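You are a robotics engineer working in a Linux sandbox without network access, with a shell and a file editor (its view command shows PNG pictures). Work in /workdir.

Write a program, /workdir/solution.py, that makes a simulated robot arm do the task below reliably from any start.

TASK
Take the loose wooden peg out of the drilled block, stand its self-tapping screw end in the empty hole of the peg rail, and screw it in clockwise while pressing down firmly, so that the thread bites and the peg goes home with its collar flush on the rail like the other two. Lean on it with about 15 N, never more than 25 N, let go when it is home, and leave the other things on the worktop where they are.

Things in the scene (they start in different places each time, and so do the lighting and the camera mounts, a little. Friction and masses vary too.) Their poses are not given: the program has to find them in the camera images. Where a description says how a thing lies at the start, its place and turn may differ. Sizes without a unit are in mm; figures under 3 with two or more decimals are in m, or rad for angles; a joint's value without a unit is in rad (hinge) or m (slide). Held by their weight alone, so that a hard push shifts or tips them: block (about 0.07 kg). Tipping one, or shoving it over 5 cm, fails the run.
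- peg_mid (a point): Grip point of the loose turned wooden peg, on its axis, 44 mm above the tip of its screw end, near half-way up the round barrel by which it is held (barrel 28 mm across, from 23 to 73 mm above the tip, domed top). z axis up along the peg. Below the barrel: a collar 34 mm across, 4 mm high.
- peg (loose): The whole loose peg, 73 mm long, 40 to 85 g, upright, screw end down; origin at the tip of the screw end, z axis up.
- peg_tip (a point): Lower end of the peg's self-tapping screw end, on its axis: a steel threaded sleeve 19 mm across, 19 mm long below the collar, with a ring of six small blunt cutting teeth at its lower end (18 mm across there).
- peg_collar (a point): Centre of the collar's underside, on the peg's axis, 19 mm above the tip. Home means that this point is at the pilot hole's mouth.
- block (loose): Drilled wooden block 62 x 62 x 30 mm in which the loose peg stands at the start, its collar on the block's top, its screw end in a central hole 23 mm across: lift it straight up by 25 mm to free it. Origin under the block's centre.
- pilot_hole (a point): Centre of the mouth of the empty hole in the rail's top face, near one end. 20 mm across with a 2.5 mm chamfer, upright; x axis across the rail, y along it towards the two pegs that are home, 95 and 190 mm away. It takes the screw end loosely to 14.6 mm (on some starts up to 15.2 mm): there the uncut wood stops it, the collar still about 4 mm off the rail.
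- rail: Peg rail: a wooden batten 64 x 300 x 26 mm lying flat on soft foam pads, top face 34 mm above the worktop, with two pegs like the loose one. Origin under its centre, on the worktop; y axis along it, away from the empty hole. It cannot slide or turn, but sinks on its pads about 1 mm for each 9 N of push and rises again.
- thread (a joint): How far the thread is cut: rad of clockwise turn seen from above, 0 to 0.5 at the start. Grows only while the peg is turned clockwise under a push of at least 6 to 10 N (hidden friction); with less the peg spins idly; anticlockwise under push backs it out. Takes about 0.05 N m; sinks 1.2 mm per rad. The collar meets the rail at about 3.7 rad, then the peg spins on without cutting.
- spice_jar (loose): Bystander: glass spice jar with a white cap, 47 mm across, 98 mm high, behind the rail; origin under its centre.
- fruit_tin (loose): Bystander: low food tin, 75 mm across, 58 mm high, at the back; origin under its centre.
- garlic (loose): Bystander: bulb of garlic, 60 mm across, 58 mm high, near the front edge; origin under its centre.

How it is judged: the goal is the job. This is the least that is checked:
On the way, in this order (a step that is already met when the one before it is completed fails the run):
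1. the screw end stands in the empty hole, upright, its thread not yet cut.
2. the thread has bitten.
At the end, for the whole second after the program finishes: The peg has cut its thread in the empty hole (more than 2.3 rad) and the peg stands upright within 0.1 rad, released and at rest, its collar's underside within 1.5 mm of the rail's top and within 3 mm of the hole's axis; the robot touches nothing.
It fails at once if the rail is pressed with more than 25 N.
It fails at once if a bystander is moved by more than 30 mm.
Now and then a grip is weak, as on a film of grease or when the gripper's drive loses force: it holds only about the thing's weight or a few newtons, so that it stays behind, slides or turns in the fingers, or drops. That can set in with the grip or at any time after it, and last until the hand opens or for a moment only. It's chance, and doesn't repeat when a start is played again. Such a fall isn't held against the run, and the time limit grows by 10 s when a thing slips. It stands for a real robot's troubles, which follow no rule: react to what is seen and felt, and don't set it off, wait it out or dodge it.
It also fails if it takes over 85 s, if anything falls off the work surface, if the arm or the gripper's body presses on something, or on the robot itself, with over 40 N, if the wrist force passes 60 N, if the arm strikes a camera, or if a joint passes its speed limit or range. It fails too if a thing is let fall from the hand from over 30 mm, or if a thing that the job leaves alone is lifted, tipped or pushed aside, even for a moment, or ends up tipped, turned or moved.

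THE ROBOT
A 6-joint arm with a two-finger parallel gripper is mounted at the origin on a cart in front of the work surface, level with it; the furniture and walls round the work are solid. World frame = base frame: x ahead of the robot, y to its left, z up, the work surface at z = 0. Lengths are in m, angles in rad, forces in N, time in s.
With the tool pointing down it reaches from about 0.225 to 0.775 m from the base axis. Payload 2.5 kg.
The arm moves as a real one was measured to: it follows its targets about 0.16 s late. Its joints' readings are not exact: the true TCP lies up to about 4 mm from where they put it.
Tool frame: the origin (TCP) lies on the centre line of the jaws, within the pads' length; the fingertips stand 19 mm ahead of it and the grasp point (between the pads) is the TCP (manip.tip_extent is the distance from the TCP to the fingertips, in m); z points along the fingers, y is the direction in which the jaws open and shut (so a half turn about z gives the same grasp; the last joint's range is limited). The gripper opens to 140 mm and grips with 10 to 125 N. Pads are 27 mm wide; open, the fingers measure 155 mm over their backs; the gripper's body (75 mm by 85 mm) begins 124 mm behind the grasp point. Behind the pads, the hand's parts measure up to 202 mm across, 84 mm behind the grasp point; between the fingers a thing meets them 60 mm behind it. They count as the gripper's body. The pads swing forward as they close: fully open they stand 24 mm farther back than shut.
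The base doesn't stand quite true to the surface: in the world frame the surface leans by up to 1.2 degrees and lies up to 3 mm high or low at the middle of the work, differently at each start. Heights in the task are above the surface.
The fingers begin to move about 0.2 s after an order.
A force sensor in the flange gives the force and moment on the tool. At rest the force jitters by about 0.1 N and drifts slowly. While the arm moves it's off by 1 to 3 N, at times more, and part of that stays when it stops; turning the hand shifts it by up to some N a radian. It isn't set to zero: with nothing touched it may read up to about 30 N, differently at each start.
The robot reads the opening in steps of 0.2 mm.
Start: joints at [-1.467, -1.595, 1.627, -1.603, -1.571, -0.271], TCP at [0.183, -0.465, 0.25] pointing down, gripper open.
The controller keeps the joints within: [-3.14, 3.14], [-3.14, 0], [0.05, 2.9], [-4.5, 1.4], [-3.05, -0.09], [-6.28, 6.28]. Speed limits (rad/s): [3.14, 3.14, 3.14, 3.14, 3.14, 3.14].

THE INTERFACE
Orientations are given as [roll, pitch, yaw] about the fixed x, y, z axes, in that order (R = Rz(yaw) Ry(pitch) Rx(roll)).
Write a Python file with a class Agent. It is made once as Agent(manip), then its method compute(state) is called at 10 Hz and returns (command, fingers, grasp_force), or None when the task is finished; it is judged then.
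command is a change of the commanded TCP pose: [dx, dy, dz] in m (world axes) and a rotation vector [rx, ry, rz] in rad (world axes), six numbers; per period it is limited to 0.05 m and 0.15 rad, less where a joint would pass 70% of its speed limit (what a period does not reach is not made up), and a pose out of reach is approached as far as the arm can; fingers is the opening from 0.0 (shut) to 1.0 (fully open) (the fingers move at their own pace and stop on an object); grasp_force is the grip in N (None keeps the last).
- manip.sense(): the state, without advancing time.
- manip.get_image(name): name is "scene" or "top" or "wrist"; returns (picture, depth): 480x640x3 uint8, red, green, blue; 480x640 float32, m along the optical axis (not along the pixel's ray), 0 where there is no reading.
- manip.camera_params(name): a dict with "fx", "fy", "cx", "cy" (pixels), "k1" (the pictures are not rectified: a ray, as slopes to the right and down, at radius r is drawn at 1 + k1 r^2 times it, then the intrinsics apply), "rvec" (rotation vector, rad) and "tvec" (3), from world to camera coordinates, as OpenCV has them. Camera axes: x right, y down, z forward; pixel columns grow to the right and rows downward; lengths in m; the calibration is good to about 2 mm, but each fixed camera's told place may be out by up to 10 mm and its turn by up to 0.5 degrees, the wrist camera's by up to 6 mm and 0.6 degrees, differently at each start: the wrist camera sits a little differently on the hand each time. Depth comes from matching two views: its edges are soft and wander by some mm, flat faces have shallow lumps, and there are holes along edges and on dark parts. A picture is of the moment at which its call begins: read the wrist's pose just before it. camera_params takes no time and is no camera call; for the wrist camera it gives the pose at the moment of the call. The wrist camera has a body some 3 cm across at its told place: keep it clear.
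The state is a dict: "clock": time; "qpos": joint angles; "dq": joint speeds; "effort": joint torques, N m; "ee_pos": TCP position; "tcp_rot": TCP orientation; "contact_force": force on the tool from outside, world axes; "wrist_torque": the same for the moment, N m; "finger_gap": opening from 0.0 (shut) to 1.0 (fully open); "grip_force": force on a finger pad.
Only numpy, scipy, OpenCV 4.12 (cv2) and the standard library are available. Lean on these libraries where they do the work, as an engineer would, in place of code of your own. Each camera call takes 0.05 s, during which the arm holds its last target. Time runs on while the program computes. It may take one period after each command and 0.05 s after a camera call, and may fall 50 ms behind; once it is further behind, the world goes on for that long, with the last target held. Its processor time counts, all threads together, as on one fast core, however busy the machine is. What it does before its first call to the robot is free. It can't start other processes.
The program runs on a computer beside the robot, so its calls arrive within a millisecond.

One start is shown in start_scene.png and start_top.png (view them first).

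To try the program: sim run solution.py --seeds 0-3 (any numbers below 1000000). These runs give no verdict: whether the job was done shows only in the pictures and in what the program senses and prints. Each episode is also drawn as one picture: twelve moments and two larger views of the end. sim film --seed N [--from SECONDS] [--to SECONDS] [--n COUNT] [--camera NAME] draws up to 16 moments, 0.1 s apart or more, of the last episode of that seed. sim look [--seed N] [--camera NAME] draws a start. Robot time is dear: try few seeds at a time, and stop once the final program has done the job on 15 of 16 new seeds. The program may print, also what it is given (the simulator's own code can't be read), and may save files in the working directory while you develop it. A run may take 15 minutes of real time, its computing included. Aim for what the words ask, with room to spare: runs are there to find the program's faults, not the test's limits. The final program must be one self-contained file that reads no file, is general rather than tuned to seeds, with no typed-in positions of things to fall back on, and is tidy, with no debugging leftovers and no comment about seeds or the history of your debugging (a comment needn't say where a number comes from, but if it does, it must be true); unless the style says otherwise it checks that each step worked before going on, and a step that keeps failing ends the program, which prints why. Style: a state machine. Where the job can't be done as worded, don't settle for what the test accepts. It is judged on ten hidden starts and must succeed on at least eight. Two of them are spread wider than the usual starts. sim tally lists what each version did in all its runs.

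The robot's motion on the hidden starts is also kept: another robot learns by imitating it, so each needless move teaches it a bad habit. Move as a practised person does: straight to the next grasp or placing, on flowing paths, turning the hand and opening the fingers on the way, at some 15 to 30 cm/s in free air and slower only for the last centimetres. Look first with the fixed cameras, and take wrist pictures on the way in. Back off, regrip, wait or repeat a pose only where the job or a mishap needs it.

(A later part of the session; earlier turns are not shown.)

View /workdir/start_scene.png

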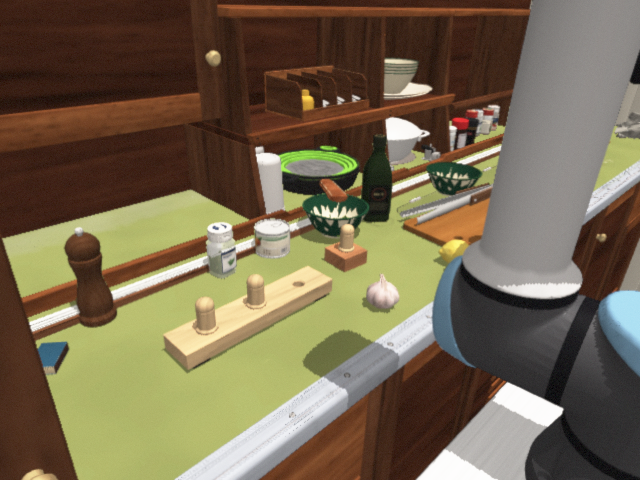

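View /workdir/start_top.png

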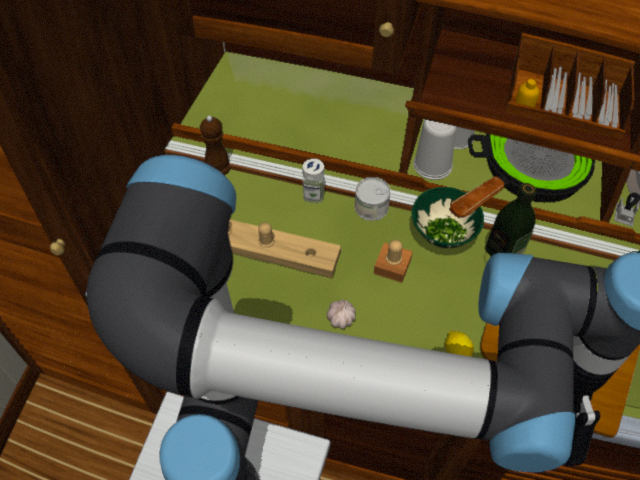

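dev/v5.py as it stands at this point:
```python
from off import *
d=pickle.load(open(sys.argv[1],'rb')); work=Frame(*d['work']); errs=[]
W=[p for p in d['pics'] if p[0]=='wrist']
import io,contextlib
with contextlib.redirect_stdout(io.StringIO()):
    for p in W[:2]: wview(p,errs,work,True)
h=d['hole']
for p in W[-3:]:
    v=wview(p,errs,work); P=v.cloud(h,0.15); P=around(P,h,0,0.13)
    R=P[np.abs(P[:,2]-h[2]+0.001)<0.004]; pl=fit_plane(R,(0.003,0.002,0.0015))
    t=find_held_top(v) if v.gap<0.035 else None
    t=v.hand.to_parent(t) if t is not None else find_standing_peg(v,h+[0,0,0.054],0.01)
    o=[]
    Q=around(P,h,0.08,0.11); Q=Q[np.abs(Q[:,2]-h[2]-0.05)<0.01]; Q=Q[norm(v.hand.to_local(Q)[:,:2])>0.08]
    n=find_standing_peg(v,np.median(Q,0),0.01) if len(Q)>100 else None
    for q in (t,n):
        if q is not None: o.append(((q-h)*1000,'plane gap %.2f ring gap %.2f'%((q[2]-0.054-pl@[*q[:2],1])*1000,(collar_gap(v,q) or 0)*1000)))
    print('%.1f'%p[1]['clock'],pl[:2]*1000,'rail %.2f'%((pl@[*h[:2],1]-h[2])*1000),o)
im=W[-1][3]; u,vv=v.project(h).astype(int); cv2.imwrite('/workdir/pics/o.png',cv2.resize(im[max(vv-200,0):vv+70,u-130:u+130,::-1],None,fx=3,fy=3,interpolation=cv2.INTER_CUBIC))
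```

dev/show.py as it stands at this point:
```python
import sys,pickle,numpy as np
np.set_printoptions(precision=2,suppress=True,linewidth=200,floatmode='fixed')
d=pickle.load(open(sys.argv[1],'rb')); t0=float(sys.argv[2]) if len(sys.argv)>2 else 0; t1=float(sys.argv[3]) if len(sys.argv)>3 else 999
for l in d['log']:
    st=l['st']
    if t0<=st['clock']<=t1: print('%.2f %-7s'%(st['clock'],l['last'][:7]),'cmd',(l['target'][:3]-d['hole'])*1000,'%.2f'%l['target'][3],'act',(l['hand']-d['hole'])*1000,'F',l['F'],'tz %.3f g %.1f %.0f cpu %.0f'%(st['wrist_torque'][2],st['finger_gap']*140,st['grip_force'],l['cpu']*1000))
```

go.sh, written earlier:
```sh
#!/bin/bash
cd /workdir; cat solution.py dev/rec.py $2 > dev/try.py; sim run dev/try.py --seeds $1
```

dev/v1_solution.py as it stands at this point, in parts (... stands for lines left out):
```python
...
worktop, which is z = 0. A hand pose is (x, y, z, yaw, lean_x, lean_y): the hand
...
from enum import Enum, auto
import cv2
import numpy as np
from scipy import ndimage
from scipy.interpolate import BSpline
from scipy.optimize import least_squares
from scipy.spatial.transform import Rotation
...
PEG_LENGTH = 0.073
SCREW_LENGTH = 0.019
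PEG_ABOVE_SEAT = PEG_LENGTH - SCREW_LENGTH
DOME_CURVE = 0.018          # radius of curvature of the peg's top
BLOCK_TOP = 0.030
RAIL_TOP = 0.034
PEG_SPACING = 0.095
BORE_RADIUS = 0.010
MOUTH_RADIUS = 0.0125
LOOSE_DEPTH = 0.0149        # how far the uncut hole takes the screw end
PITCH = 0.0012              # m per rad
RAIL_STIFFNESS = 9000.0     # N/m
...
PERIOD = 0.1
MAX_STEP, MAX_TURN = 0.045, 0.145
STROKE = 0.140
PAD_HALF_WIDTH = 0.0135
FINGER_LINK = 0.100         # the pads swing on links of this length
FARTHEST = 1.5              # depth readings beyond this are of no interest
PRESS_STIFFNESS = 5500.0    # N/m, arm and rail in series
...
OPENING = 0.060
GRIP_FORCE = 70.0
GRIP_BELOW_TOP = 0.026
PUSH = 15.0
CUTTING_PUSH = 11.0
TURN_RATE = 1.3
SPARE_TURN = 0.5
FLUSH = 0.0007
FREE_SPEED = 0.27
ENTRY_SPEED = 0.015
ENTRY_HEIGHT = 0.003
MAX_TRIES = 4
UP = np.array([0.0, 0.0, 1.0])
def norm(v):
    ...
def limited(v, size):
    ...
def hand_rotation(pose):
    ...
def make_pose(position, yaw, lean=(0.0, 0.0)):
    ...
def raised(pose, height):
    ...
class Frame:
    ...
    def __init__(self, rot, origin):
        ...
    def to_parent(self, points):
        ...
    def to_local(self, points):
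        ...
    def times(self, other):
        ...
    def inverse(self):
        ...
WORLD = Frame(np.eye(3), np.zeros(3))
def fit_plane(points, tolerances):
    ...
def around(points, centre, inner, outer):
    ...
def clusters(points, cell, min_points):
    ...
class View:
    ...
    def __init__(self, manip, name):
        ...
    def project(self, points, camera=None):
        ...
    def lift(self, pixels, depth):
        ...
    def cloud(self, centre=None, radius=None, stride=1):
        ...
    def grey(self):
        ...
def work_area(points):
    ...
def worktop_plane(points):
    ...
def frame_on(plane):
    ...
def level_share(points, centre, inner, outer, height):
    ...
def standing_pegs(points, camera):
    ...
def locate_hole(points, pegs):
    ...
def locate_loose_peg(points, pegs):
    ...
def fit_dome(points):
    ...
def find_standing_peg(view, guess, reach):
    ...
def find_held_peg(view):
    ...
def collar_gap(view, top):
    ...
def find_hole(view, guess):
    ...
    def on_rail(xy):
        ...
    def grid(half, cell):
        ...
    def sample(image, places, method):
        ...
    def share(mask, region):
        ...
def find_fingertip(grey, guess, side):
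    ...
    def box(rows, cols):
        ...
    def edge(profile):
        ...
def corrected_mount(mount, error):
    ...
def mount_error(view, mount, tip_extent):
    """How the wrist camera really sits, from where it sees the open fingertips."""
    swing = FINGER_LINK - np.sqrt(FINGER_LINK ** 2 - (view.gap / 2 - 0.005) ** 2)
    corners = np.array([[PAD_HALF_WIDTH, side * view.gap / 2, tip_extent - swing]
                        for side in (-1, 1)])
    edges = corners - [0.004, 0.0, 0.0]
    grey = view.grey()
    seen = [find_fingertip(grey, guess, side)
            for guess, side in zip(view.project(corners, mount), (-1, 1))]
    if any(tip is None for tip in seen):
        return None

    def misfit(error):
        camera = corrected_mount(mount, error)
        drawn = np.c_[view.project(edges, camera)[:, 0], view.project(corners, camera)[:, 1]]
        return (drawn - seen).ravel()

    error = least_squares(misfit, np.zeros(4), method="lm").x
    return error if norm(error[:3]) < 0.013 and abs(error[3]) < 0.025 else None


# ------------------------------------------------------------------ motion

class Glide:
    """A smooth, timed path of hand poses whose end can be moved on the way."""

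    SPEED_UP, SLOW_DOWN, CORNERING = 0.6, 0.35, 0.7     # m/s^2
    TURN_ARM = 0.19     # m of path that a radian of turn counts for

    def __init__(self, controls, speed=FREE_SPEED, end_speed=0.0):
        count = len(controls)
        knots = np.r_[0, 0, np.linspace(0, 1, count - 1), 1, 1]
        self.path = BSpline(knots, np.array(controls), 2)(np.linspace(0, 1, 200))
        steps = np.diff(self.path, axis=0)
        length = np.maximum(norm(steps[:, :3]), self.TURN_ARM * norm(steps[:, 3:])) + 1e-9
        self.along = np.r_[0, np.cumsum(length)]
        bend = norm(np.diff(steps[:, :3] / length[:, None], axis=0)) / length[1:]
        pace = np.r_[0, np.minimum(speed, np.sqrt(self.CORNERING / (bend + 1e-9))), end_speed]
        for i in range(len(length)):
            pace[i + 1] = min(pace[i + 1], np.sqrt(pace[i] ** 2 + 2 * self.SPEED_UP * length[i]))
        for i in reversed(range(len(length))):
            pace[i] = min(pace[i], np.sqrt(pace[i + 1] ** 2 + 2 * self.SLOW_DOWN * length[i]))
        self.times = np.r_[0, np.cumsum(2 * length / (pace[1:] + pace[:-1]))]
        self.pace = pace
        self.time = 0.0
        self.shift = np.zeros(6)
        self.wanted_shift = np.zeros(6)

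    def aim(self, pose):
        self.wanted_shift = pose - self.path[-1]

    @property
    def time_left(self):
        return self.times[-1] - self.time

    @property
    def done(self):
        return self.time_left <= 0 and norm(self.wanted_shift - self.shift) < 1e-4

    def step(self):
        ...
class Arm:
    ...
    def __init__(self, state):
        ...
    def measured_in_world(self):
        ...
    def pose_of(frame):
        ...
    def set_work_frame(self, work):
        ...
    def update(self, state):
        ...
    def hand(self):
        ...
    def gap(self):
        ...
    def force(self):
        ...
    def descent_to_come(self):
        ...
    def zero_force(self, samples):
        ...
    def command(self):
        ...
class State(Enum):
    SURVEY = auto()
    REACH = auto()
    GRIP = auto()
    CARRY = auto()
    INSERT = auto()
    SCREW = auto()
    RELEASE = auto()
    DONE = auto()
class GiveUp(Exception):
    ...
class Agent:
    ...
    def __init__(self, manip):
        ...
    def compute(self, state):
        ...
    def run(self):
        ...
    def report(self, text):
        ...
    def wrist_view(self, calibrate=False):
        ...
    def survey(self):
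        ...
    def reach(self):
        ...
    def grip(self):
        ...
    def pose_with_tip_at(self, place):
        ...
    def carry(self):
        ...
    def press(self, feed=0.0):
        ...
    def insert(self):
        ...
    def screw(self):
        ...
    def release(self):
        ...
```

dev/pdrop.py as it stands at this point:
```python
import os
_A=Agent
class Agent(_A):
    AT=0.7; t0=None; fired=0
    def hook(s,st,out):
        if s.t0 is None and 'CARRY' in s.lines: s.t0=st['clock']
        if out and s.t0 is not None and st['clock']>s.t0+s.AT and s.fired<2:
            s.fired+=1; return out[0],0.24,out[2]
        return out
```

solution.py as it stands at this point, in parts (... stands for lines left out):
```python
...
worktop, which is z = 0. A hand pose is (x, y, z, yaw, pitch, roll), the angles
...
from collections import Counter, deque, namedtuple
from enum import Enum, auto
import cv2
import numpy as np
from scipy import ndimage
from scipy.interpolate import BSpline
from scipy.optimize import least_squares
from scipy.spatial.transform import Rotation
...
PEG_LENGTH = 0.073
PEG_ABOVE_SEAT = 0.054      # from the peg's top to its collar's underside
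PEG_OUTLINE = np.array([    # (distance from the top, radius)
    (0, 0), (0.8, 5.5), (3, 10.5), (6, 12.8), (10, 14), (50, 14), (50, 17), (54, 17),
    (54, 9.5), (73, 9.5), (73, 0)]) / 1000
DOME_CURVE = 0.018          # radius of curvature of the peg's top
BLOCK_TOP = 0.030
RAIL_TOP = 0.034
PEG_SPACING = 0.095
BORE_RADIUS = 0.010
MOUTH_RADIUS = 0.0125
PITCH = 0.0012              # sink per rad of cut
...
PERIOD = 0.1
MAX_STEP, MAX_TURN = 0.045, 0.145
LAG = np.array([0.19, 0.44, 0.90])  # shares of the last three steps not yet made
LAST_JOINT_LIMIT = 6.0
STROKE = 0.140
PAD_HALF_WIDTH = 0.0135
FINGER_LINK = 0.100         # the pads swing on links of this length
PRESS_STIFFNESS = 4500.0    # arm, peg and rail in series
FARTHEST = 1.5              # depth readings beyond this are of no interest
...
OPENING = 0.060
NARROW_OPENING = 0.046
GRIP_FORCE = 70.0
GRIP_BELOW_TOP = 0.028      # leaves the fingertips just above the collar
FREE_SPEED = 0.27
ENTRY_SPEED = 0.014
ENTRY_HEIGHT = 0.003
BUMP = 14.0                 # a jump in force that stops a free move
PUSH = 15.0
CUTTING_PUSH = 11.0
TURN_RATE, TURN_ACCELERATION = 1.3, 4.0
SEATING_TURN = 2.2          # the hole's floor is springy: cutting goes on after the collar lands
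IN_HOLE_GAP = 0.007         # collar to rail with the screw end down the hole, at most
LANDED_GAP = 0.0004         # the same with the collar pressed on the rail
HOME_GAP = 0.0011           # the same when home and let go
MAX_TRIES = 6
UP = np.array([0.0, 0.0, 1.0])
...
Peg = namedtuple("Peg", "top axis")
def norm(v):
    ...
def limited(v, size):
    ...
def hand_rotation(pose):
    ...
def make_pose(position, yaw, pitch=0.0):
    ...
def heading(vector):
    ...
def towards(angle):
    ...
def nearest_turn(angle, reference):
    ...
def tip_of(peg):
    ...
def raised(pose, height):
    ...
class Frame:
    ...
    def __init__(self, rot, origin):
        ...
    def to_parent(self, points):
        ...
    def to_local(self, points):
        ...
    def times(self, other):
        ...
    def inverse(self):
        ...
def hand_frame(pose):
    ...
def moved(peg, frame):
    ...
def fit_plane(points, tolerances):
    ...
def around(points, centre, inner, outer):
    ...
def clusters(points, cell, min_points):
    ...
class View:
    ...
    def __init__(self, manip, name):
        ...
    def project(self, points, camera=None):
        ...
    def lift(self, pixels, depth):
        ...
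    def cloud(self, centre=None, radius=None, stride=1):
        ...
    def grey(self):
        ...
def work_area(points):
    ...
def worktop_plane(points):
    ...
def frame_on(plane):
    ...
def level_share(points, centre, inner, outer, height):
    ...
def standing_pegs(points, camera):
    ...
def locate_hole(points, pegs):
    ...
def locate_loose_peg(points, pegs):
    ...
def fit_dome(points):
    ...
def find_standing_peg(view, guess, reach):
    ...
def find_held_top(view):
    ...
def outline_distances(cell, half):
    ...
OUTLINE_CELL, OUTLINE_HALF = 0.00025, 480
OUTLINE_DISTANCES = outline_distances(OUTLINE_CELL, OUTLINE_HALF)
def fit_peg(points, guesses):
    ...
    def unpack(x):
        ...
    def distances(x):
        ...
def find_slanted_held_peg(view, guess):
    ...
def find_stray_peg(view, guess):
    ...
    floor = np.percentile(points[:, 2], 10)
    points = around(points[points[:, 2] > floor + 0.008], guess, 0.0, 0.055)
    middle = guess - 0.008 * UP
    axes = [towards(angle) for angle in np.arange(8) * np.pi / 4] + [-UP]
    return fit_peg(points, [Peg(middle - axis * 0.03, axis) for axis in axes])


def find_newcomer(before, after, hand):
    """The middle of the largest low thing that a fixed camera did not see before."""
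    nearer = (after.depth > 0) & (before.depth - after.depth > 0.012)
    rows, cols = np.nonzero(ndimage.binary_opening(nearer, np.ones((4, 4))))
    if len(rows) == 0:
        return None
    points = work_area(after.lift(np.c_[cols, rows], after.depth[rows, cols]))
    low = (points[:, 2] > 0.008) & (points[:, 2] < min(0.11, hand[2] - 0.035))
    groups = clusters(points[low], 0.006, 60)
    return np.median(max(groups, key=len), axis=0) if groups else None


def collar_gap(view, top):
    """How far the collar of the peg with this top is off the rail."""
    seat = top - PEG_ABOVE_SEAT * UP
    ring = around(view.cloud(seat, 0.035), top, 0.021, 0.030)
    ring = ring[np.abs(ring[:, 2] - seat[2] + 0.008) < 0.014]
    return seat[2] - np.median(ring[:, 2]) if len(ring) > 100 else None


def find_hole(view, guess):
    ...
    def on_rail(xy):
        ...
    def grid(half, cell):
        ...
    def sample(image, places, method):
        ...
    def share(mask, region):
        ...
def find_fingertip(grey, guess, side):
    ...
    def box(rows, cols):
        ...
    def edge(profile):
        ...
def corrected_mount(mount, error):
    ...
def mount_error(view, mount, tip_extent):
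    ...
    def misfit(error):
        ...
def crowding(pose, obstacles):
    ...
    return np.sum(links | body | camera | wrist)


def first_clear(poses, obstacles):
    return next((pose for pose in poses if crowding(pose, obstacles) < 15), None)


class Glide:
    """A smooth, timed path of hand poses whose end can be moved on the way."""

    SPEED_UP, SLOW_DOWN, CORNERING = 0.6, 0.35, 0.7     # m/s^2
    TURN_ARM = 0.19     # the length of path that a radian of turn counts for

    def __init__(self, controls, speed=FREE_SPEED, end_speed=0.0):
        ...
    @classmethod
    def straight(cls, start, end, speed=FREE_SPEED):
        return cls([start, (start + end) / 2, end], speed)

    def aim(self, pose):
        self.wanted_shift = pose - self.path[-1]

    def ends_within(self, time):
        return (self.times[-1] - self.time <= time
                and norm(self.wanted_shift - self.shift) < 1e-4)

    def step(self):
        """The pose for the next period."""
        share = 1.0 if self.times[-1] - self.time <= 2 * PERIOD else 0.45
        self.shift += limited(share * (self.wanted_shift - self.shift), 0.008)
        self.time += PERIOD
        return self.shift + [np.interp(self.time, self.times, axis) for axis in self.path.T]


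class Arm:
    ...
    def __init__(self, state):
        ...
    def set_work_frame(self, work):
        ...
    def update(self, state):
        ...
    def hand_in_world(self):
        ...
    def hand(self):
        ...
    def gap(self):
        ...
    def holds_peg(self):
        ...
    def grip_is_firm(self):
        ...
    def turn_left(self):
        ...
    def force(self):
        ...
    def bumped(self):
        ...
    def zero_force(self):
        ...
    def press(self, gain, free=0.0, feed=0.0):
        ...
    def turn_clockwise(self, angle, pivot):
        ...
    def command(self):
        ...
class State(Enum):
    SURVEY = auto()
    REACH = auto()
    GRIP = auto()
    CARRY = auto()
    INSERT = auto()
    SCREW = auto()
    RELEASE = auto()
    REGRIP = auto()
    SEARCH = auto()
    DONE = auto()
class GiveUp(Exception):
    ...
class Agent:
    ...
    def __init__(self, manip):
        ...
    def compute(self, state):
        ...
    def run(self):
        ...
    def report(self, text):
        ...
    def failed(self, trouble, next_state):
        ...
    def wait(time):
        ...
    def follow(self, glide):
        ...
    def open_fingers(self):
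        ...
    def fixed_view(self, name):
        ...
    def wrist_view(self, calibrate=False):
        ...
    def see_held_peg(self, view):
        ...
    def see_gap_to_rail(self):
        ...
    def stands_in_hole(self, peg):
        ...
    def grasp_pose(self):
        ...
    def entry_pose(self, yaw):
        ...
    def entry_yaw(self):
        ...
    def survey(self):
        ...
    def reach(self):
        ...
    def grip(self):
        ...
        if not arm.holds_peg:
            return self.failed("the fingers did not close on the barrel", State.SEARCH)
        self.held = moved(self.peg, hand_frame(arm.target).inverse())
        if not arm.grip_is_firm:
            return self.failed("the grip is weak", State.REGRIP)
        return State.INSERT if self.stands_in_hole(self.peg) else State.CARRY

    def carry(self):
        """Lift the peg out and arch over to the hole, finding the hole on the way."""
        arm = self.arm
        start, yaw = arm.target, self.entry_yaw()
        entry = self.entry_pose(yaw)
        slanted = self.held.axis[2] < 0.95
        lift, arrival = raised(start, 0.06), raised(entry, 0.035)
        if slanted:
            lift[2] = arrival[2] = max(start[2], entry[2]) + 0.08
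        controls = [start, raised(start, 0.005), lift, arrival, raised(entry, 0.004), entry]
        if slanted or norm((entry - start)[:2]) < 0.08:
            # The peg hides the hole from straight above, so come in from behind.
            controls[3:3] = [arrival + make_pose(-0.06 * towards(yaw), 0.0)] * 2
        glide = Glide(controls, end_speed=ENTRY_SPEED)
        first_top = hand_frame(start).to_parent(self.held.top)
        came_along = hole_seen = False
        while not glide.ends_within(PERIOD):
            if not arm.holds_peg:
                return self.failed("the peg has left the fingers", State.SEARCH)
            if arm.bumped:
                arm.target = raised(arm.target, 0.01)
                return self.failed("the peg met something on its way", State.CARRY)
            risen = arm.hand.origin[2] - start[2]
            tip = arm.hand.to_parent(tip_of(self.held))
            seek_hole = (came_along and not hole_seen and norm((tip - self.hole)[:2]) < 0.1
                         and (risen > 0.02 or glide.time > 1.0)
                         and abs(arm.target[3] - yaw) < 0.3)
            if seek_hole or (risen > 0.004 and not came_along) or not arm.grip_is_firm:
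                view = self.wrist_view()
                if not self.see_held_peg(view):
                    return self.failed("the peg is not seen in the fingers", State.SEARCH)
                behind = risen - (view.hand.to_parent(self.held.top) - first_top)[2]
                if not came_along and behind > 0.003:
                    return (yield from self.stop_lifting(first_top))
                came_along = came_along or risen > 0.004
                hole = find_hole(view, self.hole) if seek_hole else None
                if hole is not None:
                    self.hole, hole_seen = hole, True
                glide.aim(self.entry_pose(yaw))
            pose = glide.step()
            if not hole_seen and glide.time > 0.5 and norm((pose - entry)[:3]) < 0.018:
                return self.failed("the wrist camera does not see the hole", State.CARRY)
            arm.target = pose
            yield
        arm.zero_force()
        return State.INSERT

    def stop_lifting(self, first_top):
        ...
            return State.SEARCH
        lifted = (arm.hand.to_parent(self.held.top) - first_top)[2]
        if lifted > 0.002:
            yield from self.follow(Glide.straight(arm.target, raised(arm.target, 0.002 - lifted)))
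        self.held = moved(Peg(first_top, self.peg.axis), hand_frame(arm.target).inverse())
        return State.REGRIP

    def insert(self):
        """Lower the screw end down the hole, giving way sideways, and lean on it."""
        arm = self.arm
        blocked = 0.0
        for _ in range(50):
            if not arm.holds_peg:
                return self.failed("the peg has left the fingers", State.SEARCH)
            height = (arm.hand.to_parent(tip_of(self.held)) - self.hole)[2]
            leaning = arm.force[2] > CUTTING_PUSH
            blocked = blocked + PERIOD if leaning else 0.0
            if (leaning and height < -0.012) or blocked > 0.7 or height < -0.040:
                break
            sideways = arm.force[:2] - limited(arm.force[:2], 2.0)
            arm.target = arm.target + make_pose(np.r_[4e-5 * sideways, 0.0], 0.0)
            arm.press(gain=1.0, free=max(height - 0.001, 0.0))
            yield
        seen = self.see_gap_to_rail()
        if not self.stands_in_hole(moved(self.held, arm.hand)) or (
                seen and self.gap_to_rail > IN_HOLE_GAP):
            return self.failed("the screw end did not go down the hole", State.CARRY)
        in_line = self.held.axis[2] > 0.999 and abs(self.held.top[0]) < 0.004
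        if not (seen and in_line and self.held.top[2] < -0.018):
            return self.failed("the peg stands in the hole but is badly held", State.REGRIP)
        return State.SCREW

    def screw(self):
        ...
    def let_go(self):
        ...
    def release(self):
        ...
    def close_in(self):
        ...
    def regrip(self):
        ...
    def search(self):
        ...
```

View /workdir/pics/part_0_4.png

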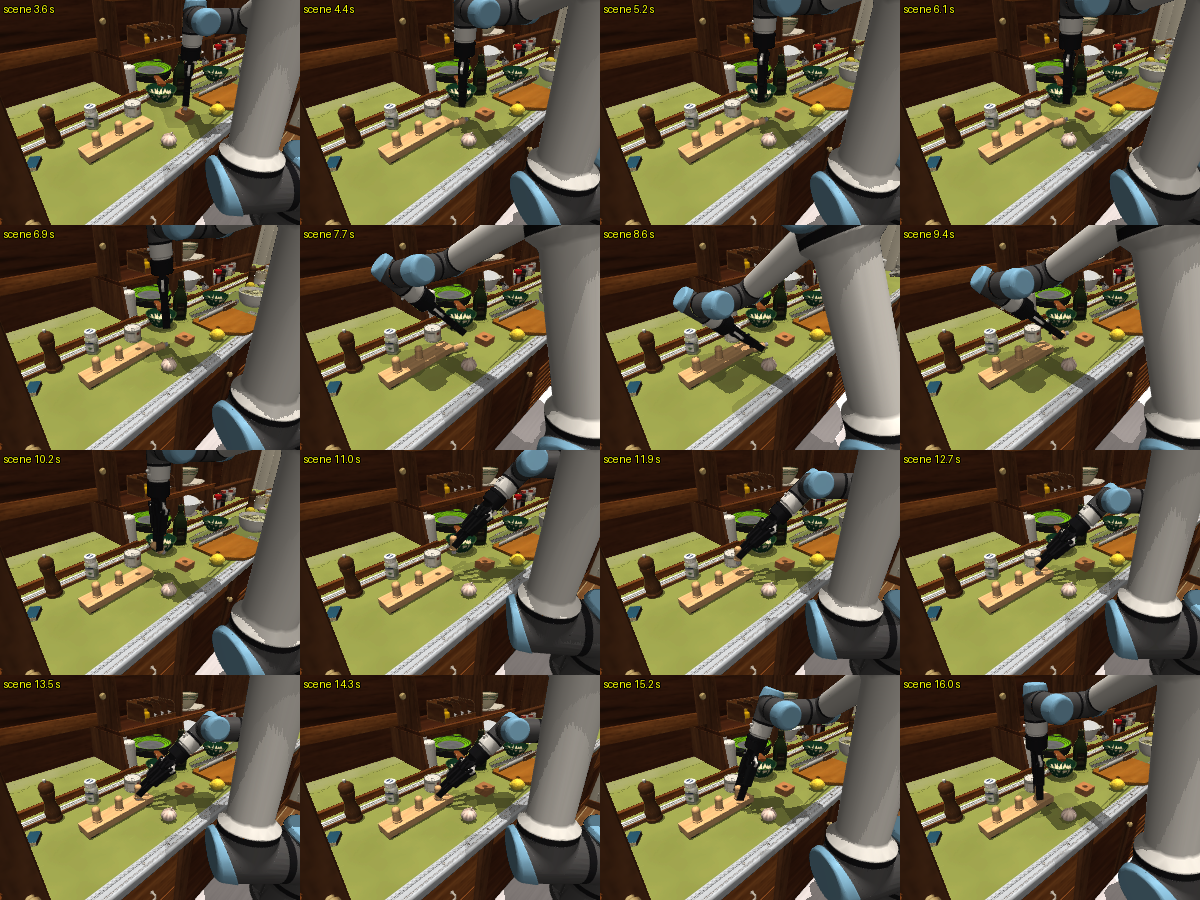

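```bash
cd /workdir; python3 - <<'E'
s=open('solution.py').read()
def rep(a,b,new):
    global s
    i=s.index(a); j=s.index(b,i); s=s[:i]+new+s[j:]
rep("def find_newcomer","def collar_gap",'''def find_newcomer(before, after, hand):
    """The middle of the largest low thing that a fixed camera did not see before."""
    rows, cols = np.nonzero((after.depth > 0) & (before.depth - after.depth > 0.012))
    if len(rows) == 0:
        return None
    points = after.lift(np.c_[cols, rows], after.depth[rows, cols])
    low = np.zeros(after.depth.shape, np.uint8)
    low[rows, cols] = (points[:, 2] > 0.008) & (points[:, 2] < min(0.11, hand[2] - 0.035))
    solid = cv2.morphologyEx(low, cv2.MORPH_OPEN, np.ones((5, 5)))[rows, cols] > 0
    groups = clusters(work_area(points[solid]), 0.006, 50)
    return np.median(max(groups, key=len), axis=0) if groups else None


''')
rep("class Glide:","class Glide:",'''def height_between(start, end, obstacles):
    """The height of what stands along the line between two places, these left out."""
    way = (end - start)[:2]
    length = max(norm(way), 1e-6)
    offsets = obstacles[:, :2] - start[:2]
    along, across = offsets @ way / length, offsets @ [-way[1], way[0]] / length
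    heights = obstacles[(np.abs(across) < 0.04) & (along > 0.045) & (along < length), 2]
    heights = np.sort(heights[heights < 0.12])
    return heights[-10] if len(heights) >= 10 else 0.0


''')
rep("    def carry(self):","    def insert(self):",'''    def carry_path(self, yaw):
        """Straight up, over whatever is in the way, and straight down to the hole."""
        start, entry = self.arm.target, self.entry_pose(yaw)
        lift, arrival = raised(start, 0.06), raised(entry, 0.035)
        slanted = self.held.axis[2] < 0.95
        if slanted:
            lowest = max(start[2], entry[2]) + 0.08
        else:
            lowest = height_between(start, entry, self.obstacles) + 0.03 + tip_of(self.held)[2]
        lift[2], arrival[2] = max(lift[2], lowest), max(arrival[2], lowest)
        controls = [start, raised(start, 0.005), lift, arrival, raised(entry, 0.004), entry]
        if slanted or norm((entry - start)[:2]) < 0.08:
            # The peg hides the hole from straight above, so come in from behind.
            controls[3:3] = [arrival + make_pose(-0.06 * towards(yaw), 0.0)] * 2
        return Glide(controls, end_speed=ENTRY_SPEED)

    def carry(self):
        """Lift the peg and arch over to the hole, watching the hold and finding the hole."""
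        arm = self.arm
        start, first_hold, yaw = arm.target, self.held, self.entry_yaw()
        glide = self.carry_path(yaw)
        can_put_back = norm(hand_frame(start).to_parent(self.held.top) - self.peg.top) < 0.002
        came_along = hole_seen = was_weak = False
        while not glide.ends_within(PERIOD):
            if not arm.holds_peg:
                return self.failed("the peg has left the fingers", State.SEARCH)
            if arm.bumped:
                arm.target = np.r_[arm.hand.origin + 0.005 * UP, arm.target[3:]]
                yield from self.wait(0.6)
                return self.failed("the peg met something on its way", State.CARRY)
            risen = arm.hand.origin[2] - start[2]
            can_put_back = can_put_back and norm((arm.target - start)[:2]) < 0.008
            tip = arm.hand.to_parent(tip_of(self.held))
            seek_hole = (not hole_seen and norm((tip - self.hole)[:2]) < 0.1
                         and (risen > 0.02 or glide.time > 1.0)
                         and abs(arm.target[3] - yaw) < 0.3)
            weak = not arm.grip_is_firm
            if seek_hole or weak or was_weak or (risen > 0.004 and not came_along):
                view = self.wrist_view()
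                seen = self.see_held_peg(view)
                if can_put_back and norm(self.held.top - first_hold.top) > 0.003:
                    yield from self.put_back(start)
                    return self.failed("the peg slid in the fingers", State.REGRIP)
                came_along = came_along or (seen and risen > 0.004)
                hole = find_hole(view, self.hole) if seek_hole else None
                if hole is not None:
                    self.hole, hole_seen = hole, True
                if not can_put_back:
                    glide.aim(self.entry_pose(yaw))
            was_weak = weak
            pose = glide.step()
            if not hole_seen and glide.time_left < 0.3:
                return self.failed("the wrist camera does not see the hole", State.CARRY)
            arm.target = pose
            yield
        arm.zero_force()
        return State.INSERT

    def put_back(self, start):
        """Stop a lift that has hardly begun, and lower the peg to where it came from."""
        arm = self.arm
        arm.target = np.r_[start[:2], arm.target[2], start[3:]]
        yield from self.wait(0.3)
        if arm.holds_peg and self.see_held_peg(self.wrist_view()):
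            lifted = (hand_frame(arm.target).to_parent(self.held.top) - self.peg.top)[2]
            if lifted > 0.004:
                end = raised(arm.target, 0.003 - lifted)
                yield from self.follow(Glide.straight(arm.target, end))
                yield from self.wait(0.2)
        self.held = moved(self.peg, arm.hand.inverse())

''')
s=s.replace('''    def ends_within(self, time):
        return (self.times[-1] - self.time <= time
                and norm(self.wanted_shift - self.shift) < 1e-4)
''','''    @property
    def time_left(self):
        return self.times[-1] - self.time

    def ends_within(self, time):
        return self.time_left <= time and norm(self.wanted_shift - self.shift) < 1e-4
''').replace("share = 1.0 if self.times[-1] - self.time <= 2 * PERIOD","share = 1.0 if self.time_left <= 3 * PERIOD")
s=s.replace("if not hole_seen and glide.time_left < 0.3:","if not hole_seen and glide.time_left < 0.25:")
open('solution.py','w').write(s)
E
cd dev; sed -i 's/AT=0.7; t0=None; fired=0/t0=None; fired=0\n    AT=float(np.random.default_rng(_t.time_ns()).uniform(0.25,1.3))/; s/s.fired+=1;/s.fired+=1; print("INJECT",s.AT);/' pdrop.py; ./go.sh 10-15 dev/pdrop.py
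```

```text
seed 10: ran (26.3 s, 0.25 s of it while the program computed)
  peaks (forces smoothed over 0.04 s; joint_speed as a share of its limit): {'wrist_N': 16.45, 'joint_speed': 0.62}
  printed:
      0.0 s  SURVEY
      0.0 s  REACH
      2.7 s  GRIP
      3.2 s  CARRY
    INJECT 0.6491937929437077
    INJECT 0.6491937929437077
      4.1 s  the peg has left the fingers
      4.1 s  SEARCH
      6.1 s  REACH
      9.2 s  GRIP
      9.8 s  CARRY
     13.3 s  INSERT
     15.4 s  the peg stands in the hole but is badly held
     15.4 s  REGRIP
     18.3 s  GRIP
     18.8 s  INSERT
     19.2 s  SCREW
     23.6 s  RELEASE
     25.0 s  the peg is home, its collar 0.87 mm off the rail
    /workdir/data/r216735225.pkl
seed 11: stopped at 23.82 s: the program stopped with an error, or used up its computing time (23.82 s, 0.27 s of it while the program computed)
  peaks (forces smoothed over 0.04 s; joint_speed as a share of its limit): {'wrist_N': 14.8, 'joint_speed': 0.44}
  printed:
    Traceback (most recent call last):
      File "/workdir/dev/try.py", line 1118, in compute
        _p.dump(dict(log=s.log,pics=s.rec.pics,hole=s.hole,work=(a.work.rot,a.work.origin)),open(f,'wb'))
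        ~~~~~~~^^^^^^^^^^^^^^^^^^^^^^^^^^^^^^^^^^^^^^^^^^^^^^^^^^^^^^^^^^^^^^^^^^^^^^^^^^^^^^^^^^^^^^^^^^
    OSError: [Errno 27] File too large
      0.0 s  SURVEY
      0.0 s  REACH
      2.7 s  GRIP
      3.2 s  CARRY
    INJECT 0.9764360258891173
    INJECT 0.9764360258891173
      4.5 s  the peg has left the fingers
      4.5 s  SEARCH
      6.7 s  REACH
      8.6 s  GRIP
      9.1 s  CARRY
     12.5 s  INSERT
     14.1 s  the screw end did not go down the hole
     14.1 s  CARRY
     14.8 s  the peg met something on its way
     14.8 s  CARRY
     17.7 s  the wrist camera does not see the hole
     17.7 s  CARRY
     20.7 s  the wrist camera does not see the hole
     20.7 s  CARRY
     23.8 s  the wrist camera does not see the hole
     23.8 s  giving up: CARRY tried 6 times; last trouble: the wrist camera does not see the hole
    /workdir/data/r216826795.pkl
seed 12: stopped at 13.79 s: the force at the wrist passed 60 N (13.79 s, 0.33 s of it while the program computed)
  peaks (forces smoothed over 0.04 s; joint_speed as a share of its limit): {'wrist_N': 68.05, 'joint_speed': 0.67}
  printed:
      0.0 s  SURVEY
      0.0 s  REACH
      2.7 s  GRIP
      3.2 s  CARRY
    INJECT 0.6819843281636295
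    INJECT 0.6819843281636295
      4.2 s  the peg has left the fingers
      4.2 s  SEARCH
      6.4 s  REACH
      9.2 s  the hand met something on its way to the peg
      9.2 s  SEARCH
     12.0 s  REACH
     13.8 s  GRIP
seed 13: ran (22.46 s, 0.21 s of it while the program computed)
  peaks (forces smoothed over 0.04 s; joint_speed as a share of its limit): {'wrist_N': 17.09, 'joint_speed': 0.41}
  printed:
      0.0 s  SURVEY
      0.0 s  REACH
      3.0 s  GRIP
      3.5 s  CARRY
    INJECT 0.6093983802687032
    INJECT 0.6093983802687032
      4.5 s  the peg has left the fingers
      4.5 s  SEARCH
      6.5 s  REACH
      8.3 s  GRIP
      8.8 s  CARRY
     11.8 s  INSERT
     13.6 s  the peg stands in the hole but is badly held
     13.6 s  REGRIP
     15.0 s  GRIP
     15.5 s  INSERT
     15.9 s  SCREW
     19.8 s  RELEASE
     21.2 s  the peg is home, its collar 0.93 mm off the rail
    /workdir/data/r216721102.pkl
seed 14: ran (9.4 s, 0.65 s of it while the program computed)
  peaks (forces smoothed over 0.04 s; joint_speed as a share of its limit): {'wrist_N': 4.86, 'joint_speed': 0.2}
  printed:
      0.0 s  SURVEY
      0.0 s  REACH
      3.1 s  GRIP
      3.6 s  CARRY
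    INJECT 1.296508235139396
    INJECT 1.296508235139396
      5.3 s  the peg has left the fingers
      5.3 s  SEARCH
      7.7 s  REACH
      7.7 s  giving up: there is no room for the hand to pick up the dropped peg
    /workdir/data/r216738514.pkl
seed 15: ran (28.82 s, 0.17 s of it while the program computed)
  peaks (forces smoothed over 0.04 s; joint_speed as a share of its limit): {'wrist_N': 16.71, 'joint_speed': 0.45}
  printed:
      0.0 s  SURVEY
      0.0 s  REACH
      2.8 s  GRIP
      3.3 s  CARRY
    INJECT 0.7922989525654587
    INJECT 0.7922989525654587
      4.5 s  the peg has left the fingers
      4.5 s  SEARCH
      6.5 s  REACH
      8.5 s  GRIP
      9.0 s  CARRY
     12.4 s  INSERT
     14.2 s  the peg stands in the hole but is badly held
     14.2 s  REGRIP
     15.8 s  GRIP
     16.3 s  INSERT
     16.7 s  SCREW
     20.5 s  RELEASE
     23.2 s  the collar is still 1.1 mm off the rail
     23.2 s  GRIP
     23.7 s  INSERT
     24.1 s  SCREW
     26.2 s  RELEASE
     27.5 s  the peg is home, its collar 0.96 mm off the rail
    /workdir/data/r216847477.pkl
seed 10 drawn, picture: /workdir/pics/film_40_10.png
seed 11 drawn, picture: /workdir/pics/film_40_11.png
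seed 12 drawn, picture: /workdir/pics/film_40_12.png
seed 13 drawn, picture: /workdir/pics/film_40_13.png
seed 14 drawn, picture: /workdir/pics/film_40_14.png
seed 15 drawn, picture: /workdir/pics/film_40_15.png
6 run
```

```bash
cd /workdir; sim film --seed 11 --from 4 --to 16 --n 12 --camera wrist; sim film --seed 12 --from 4 --to 13.8 --n 12 --camera wrist; cd dev; sed -i 's/W\[:2\]/W[:2]/' v5.py; python3 v5.py ../data/r216847477.pkl;  python3 show.py ../data/r216847477.pkl 16 21.3| awk 'NR%2==0' | cut -c1-140; du -sh ../data
```

View /workdir/pics/film_40_14.png

```text
picture: /workdir/pics/part_1_11.png
picture: /workdir/pics/part_2_12.png
20.8 [ 16.44 -10.27] rail 0.54 [(array([-0.83,  0.  , 55.51]), 'plane gap 0.98 ring gap 1.11')]
24.1 [1.59 8.79] rail -1.00 [(array([-0.03, -0.85, 53.04]), 'plane gap 0.04 ring gap 0.11')]
26.5 [15.14 -8.81] rail 0.51 [(array([-0.93, -0.6 , 55.35]), 'plane gap 0.85 ring gap 0.96')]
16.17 GRIP    cmd [-0.05 -0.63 30.04] 1.11 act [-0.04 -0.62 30.04] F [0.06 0.00 0.22] tz 0.143 g 37.7 0 cpu 0
16.37 INSERT  cmd [-0.05 -0.63 27.24] 1.11 act [-0.00 -0.62 29.99] F [-0.60  0.12  1.82] tz 0.138 g 25.5 68 cpu 0
16.57 INSERT  cmd [-0.10 -0.62 27.04] 1.11 act [ 0.11 -0.63 28.38] F [-3.14  0.47 10.22] tz 0.166 g 25.5 69 cpu 0
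16.82 SCREW   cmd [-0.17 -0.58 26.77] 0.99 act [ 0.19 -0.63 27.71] F [-3.93  0.22 14.30] tz 0.161 g 25.5 69 cpu 2
17.02 SCREW   cmd [-0.29 -0.48 26.42] 0.74 act [ 0.30 -0.64 27.57] F [-3.10  0.75 15.29] tz 0.195 g 25.5 69 cpu 0
17.22 SCREW   cmd [-0.39 -0.34 25.99] 0.48 act [ 0.27 -0.60 27.28] F [-3.52  1.41 13.81] tz 0.146 g 25.5 69 cpu 0
17.42 SCREW   cmd [-0.44 -0.18 25.59] 0.22 act [ 0.25 -0.54 26.97] F [-3.95 -0.05 14.02] tz 0.123 g 25.5 69 cpu 0
17.62 SCREW   cmd [-0.46 -0.01 25.23] -0.04 act [ 0.24 -0.45 26.60] F [-2.40  0.78 15.19] tz 0.114 g 25.5 69 cpu 0
17.82 SCREW   cmd [-0.43  0.16 24.92] -0.30 act [ 0.25 -0.38 26.24] F [-1.66  0.35 15.21] tz 0.070 g 25.5 70 cpu 2
18.02 SCREW   cmd [-0.36  0.31 24.76] -0.56 act [ 0.29 -0.26 25.96] F [-1.60  0.56 16.43] tz 0.058 g 25.5 69 cpu 0
18.22 SCREW   cmd [-0.25  0.44 24.40] -0.82 act [ 0.35 -0.07 25.75] F [-0.02  0.48 14.75] tz 0.005 g 25.5 69 cpu 0
18.42 SCREW   cmd [-0.11  0.54 24.01] -1.08 act [ 0.44  0.05 25.45] F [ 0.16  0.29 13.96] tz 0.015 g 25.5 69 cpu 0
18.62 SCREW   cmd [ 0.05  0.60 23.96] -1.34 act [ 0.53  0.13 25.08] F [-1.51  1.65 15.57] tz 0.021 g 25.5 70 cpu 3
18.82 SCREW   cmd [ 0.22  0.62 24.06] -1.60 act [ 0.62  0.20 24.86] F [-0.20  1.07 15.67] tz 0.051 g 25.5 70 cpu 2
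19.07 SCREW   cmd [ 0.39  0.59 24.00] -1.86 act [ 0.65  0.34 24.87] F [-1.15  0.86 14.69] tz 0.054 g 25.5 70 cpu 0
19.27 SCREW   cmd [ 0.55  0.52 24.14] -2.12 act [ 0.71  0.35 24.81] F [-2.17  0.51 15.89] tz 0.086 g 25.5 70 cpu 0
19.47 SCREW   cmd [ 0.68  0.41 24.15] -2.38 act [ 0.81  0.28 24.87] F [-1.20  0.18 15.03] tz 0.131 g 25.5 70 cpu 1
19.67 SCREW   cmd [ 0.79  0.26 24.34] -2.64 act [ 0.90  0.18 24.87] F [-2.09 -0.28 17.07] tz 0.141 g 25.5 70 cpu 0
19.87 SCREW   cmd [ 0.85  0.10 24.32] -2.90 act [ 0.97  0.07 24.95] F [-3.34 -0.53 14.97] tz 0.169 g 25.5 69 cpu 0
20.07 SCREW   cmd [ 0.87 -0.07 24.37] -3.16 act [ 1.01 -0.06 24.99] F [-2.57 -0.63 14.84] tz 0.187 g 25.5 69 cpu 0
20.27 SCREW   cmd [ 0.85 -0.22 24.47] -3.39 act [ 1.03 -0.21 25.02] F [-2.94 -0.03 15.72] tz 0.219 g 25.5 69 cpu 3
20.47 RELEASE cmd [ 0.84 -0.26 27.61] -3.45 act [ 1.01 -0.34 25.07] F [-2.36 -0.90 14.43] tz 0.242 g 25.5 69 cpu 0
20.67 RELEASE cmd [ 0.84 -0.26 27.61] -3.45 act [ 0.86 -0.40 26.55] F [-0.33 -2.71  4.78] tz 0.171 g 25.5 69 cpu 0
20.92 RELEASE cmd [ 0.79 -0.25 27.61] -3.39 act [ 0.87 -0.26 27.56] F [ 2.64 -1.67  0.06] tz 0.113 g 60.0 0 cpu 0
21.12 RELEASE cmd [ 0.66 -0.23 27.60] -3.20 act [ 0.81 -0.26 27.60] F [ 3.04 -1.81 -0.42] tz 0.110 g 60.0 0 cpu 0
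663M	../data
```

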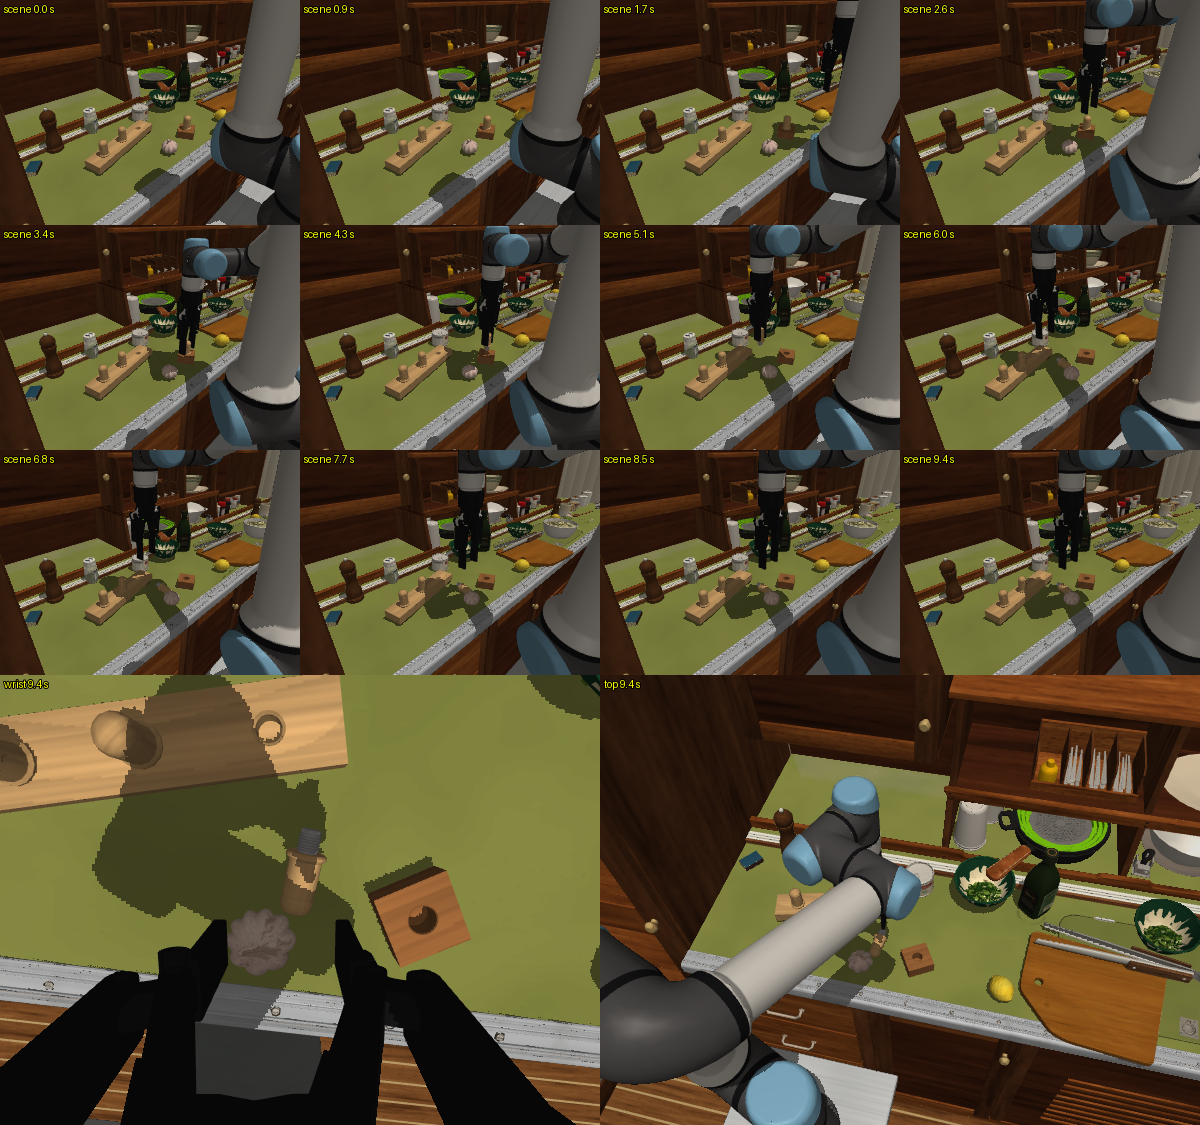

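View /workdir/pics/part_1_11.png

View /workdir/pics/part_2_12.png

View /workdir/pics/film_40_12.png

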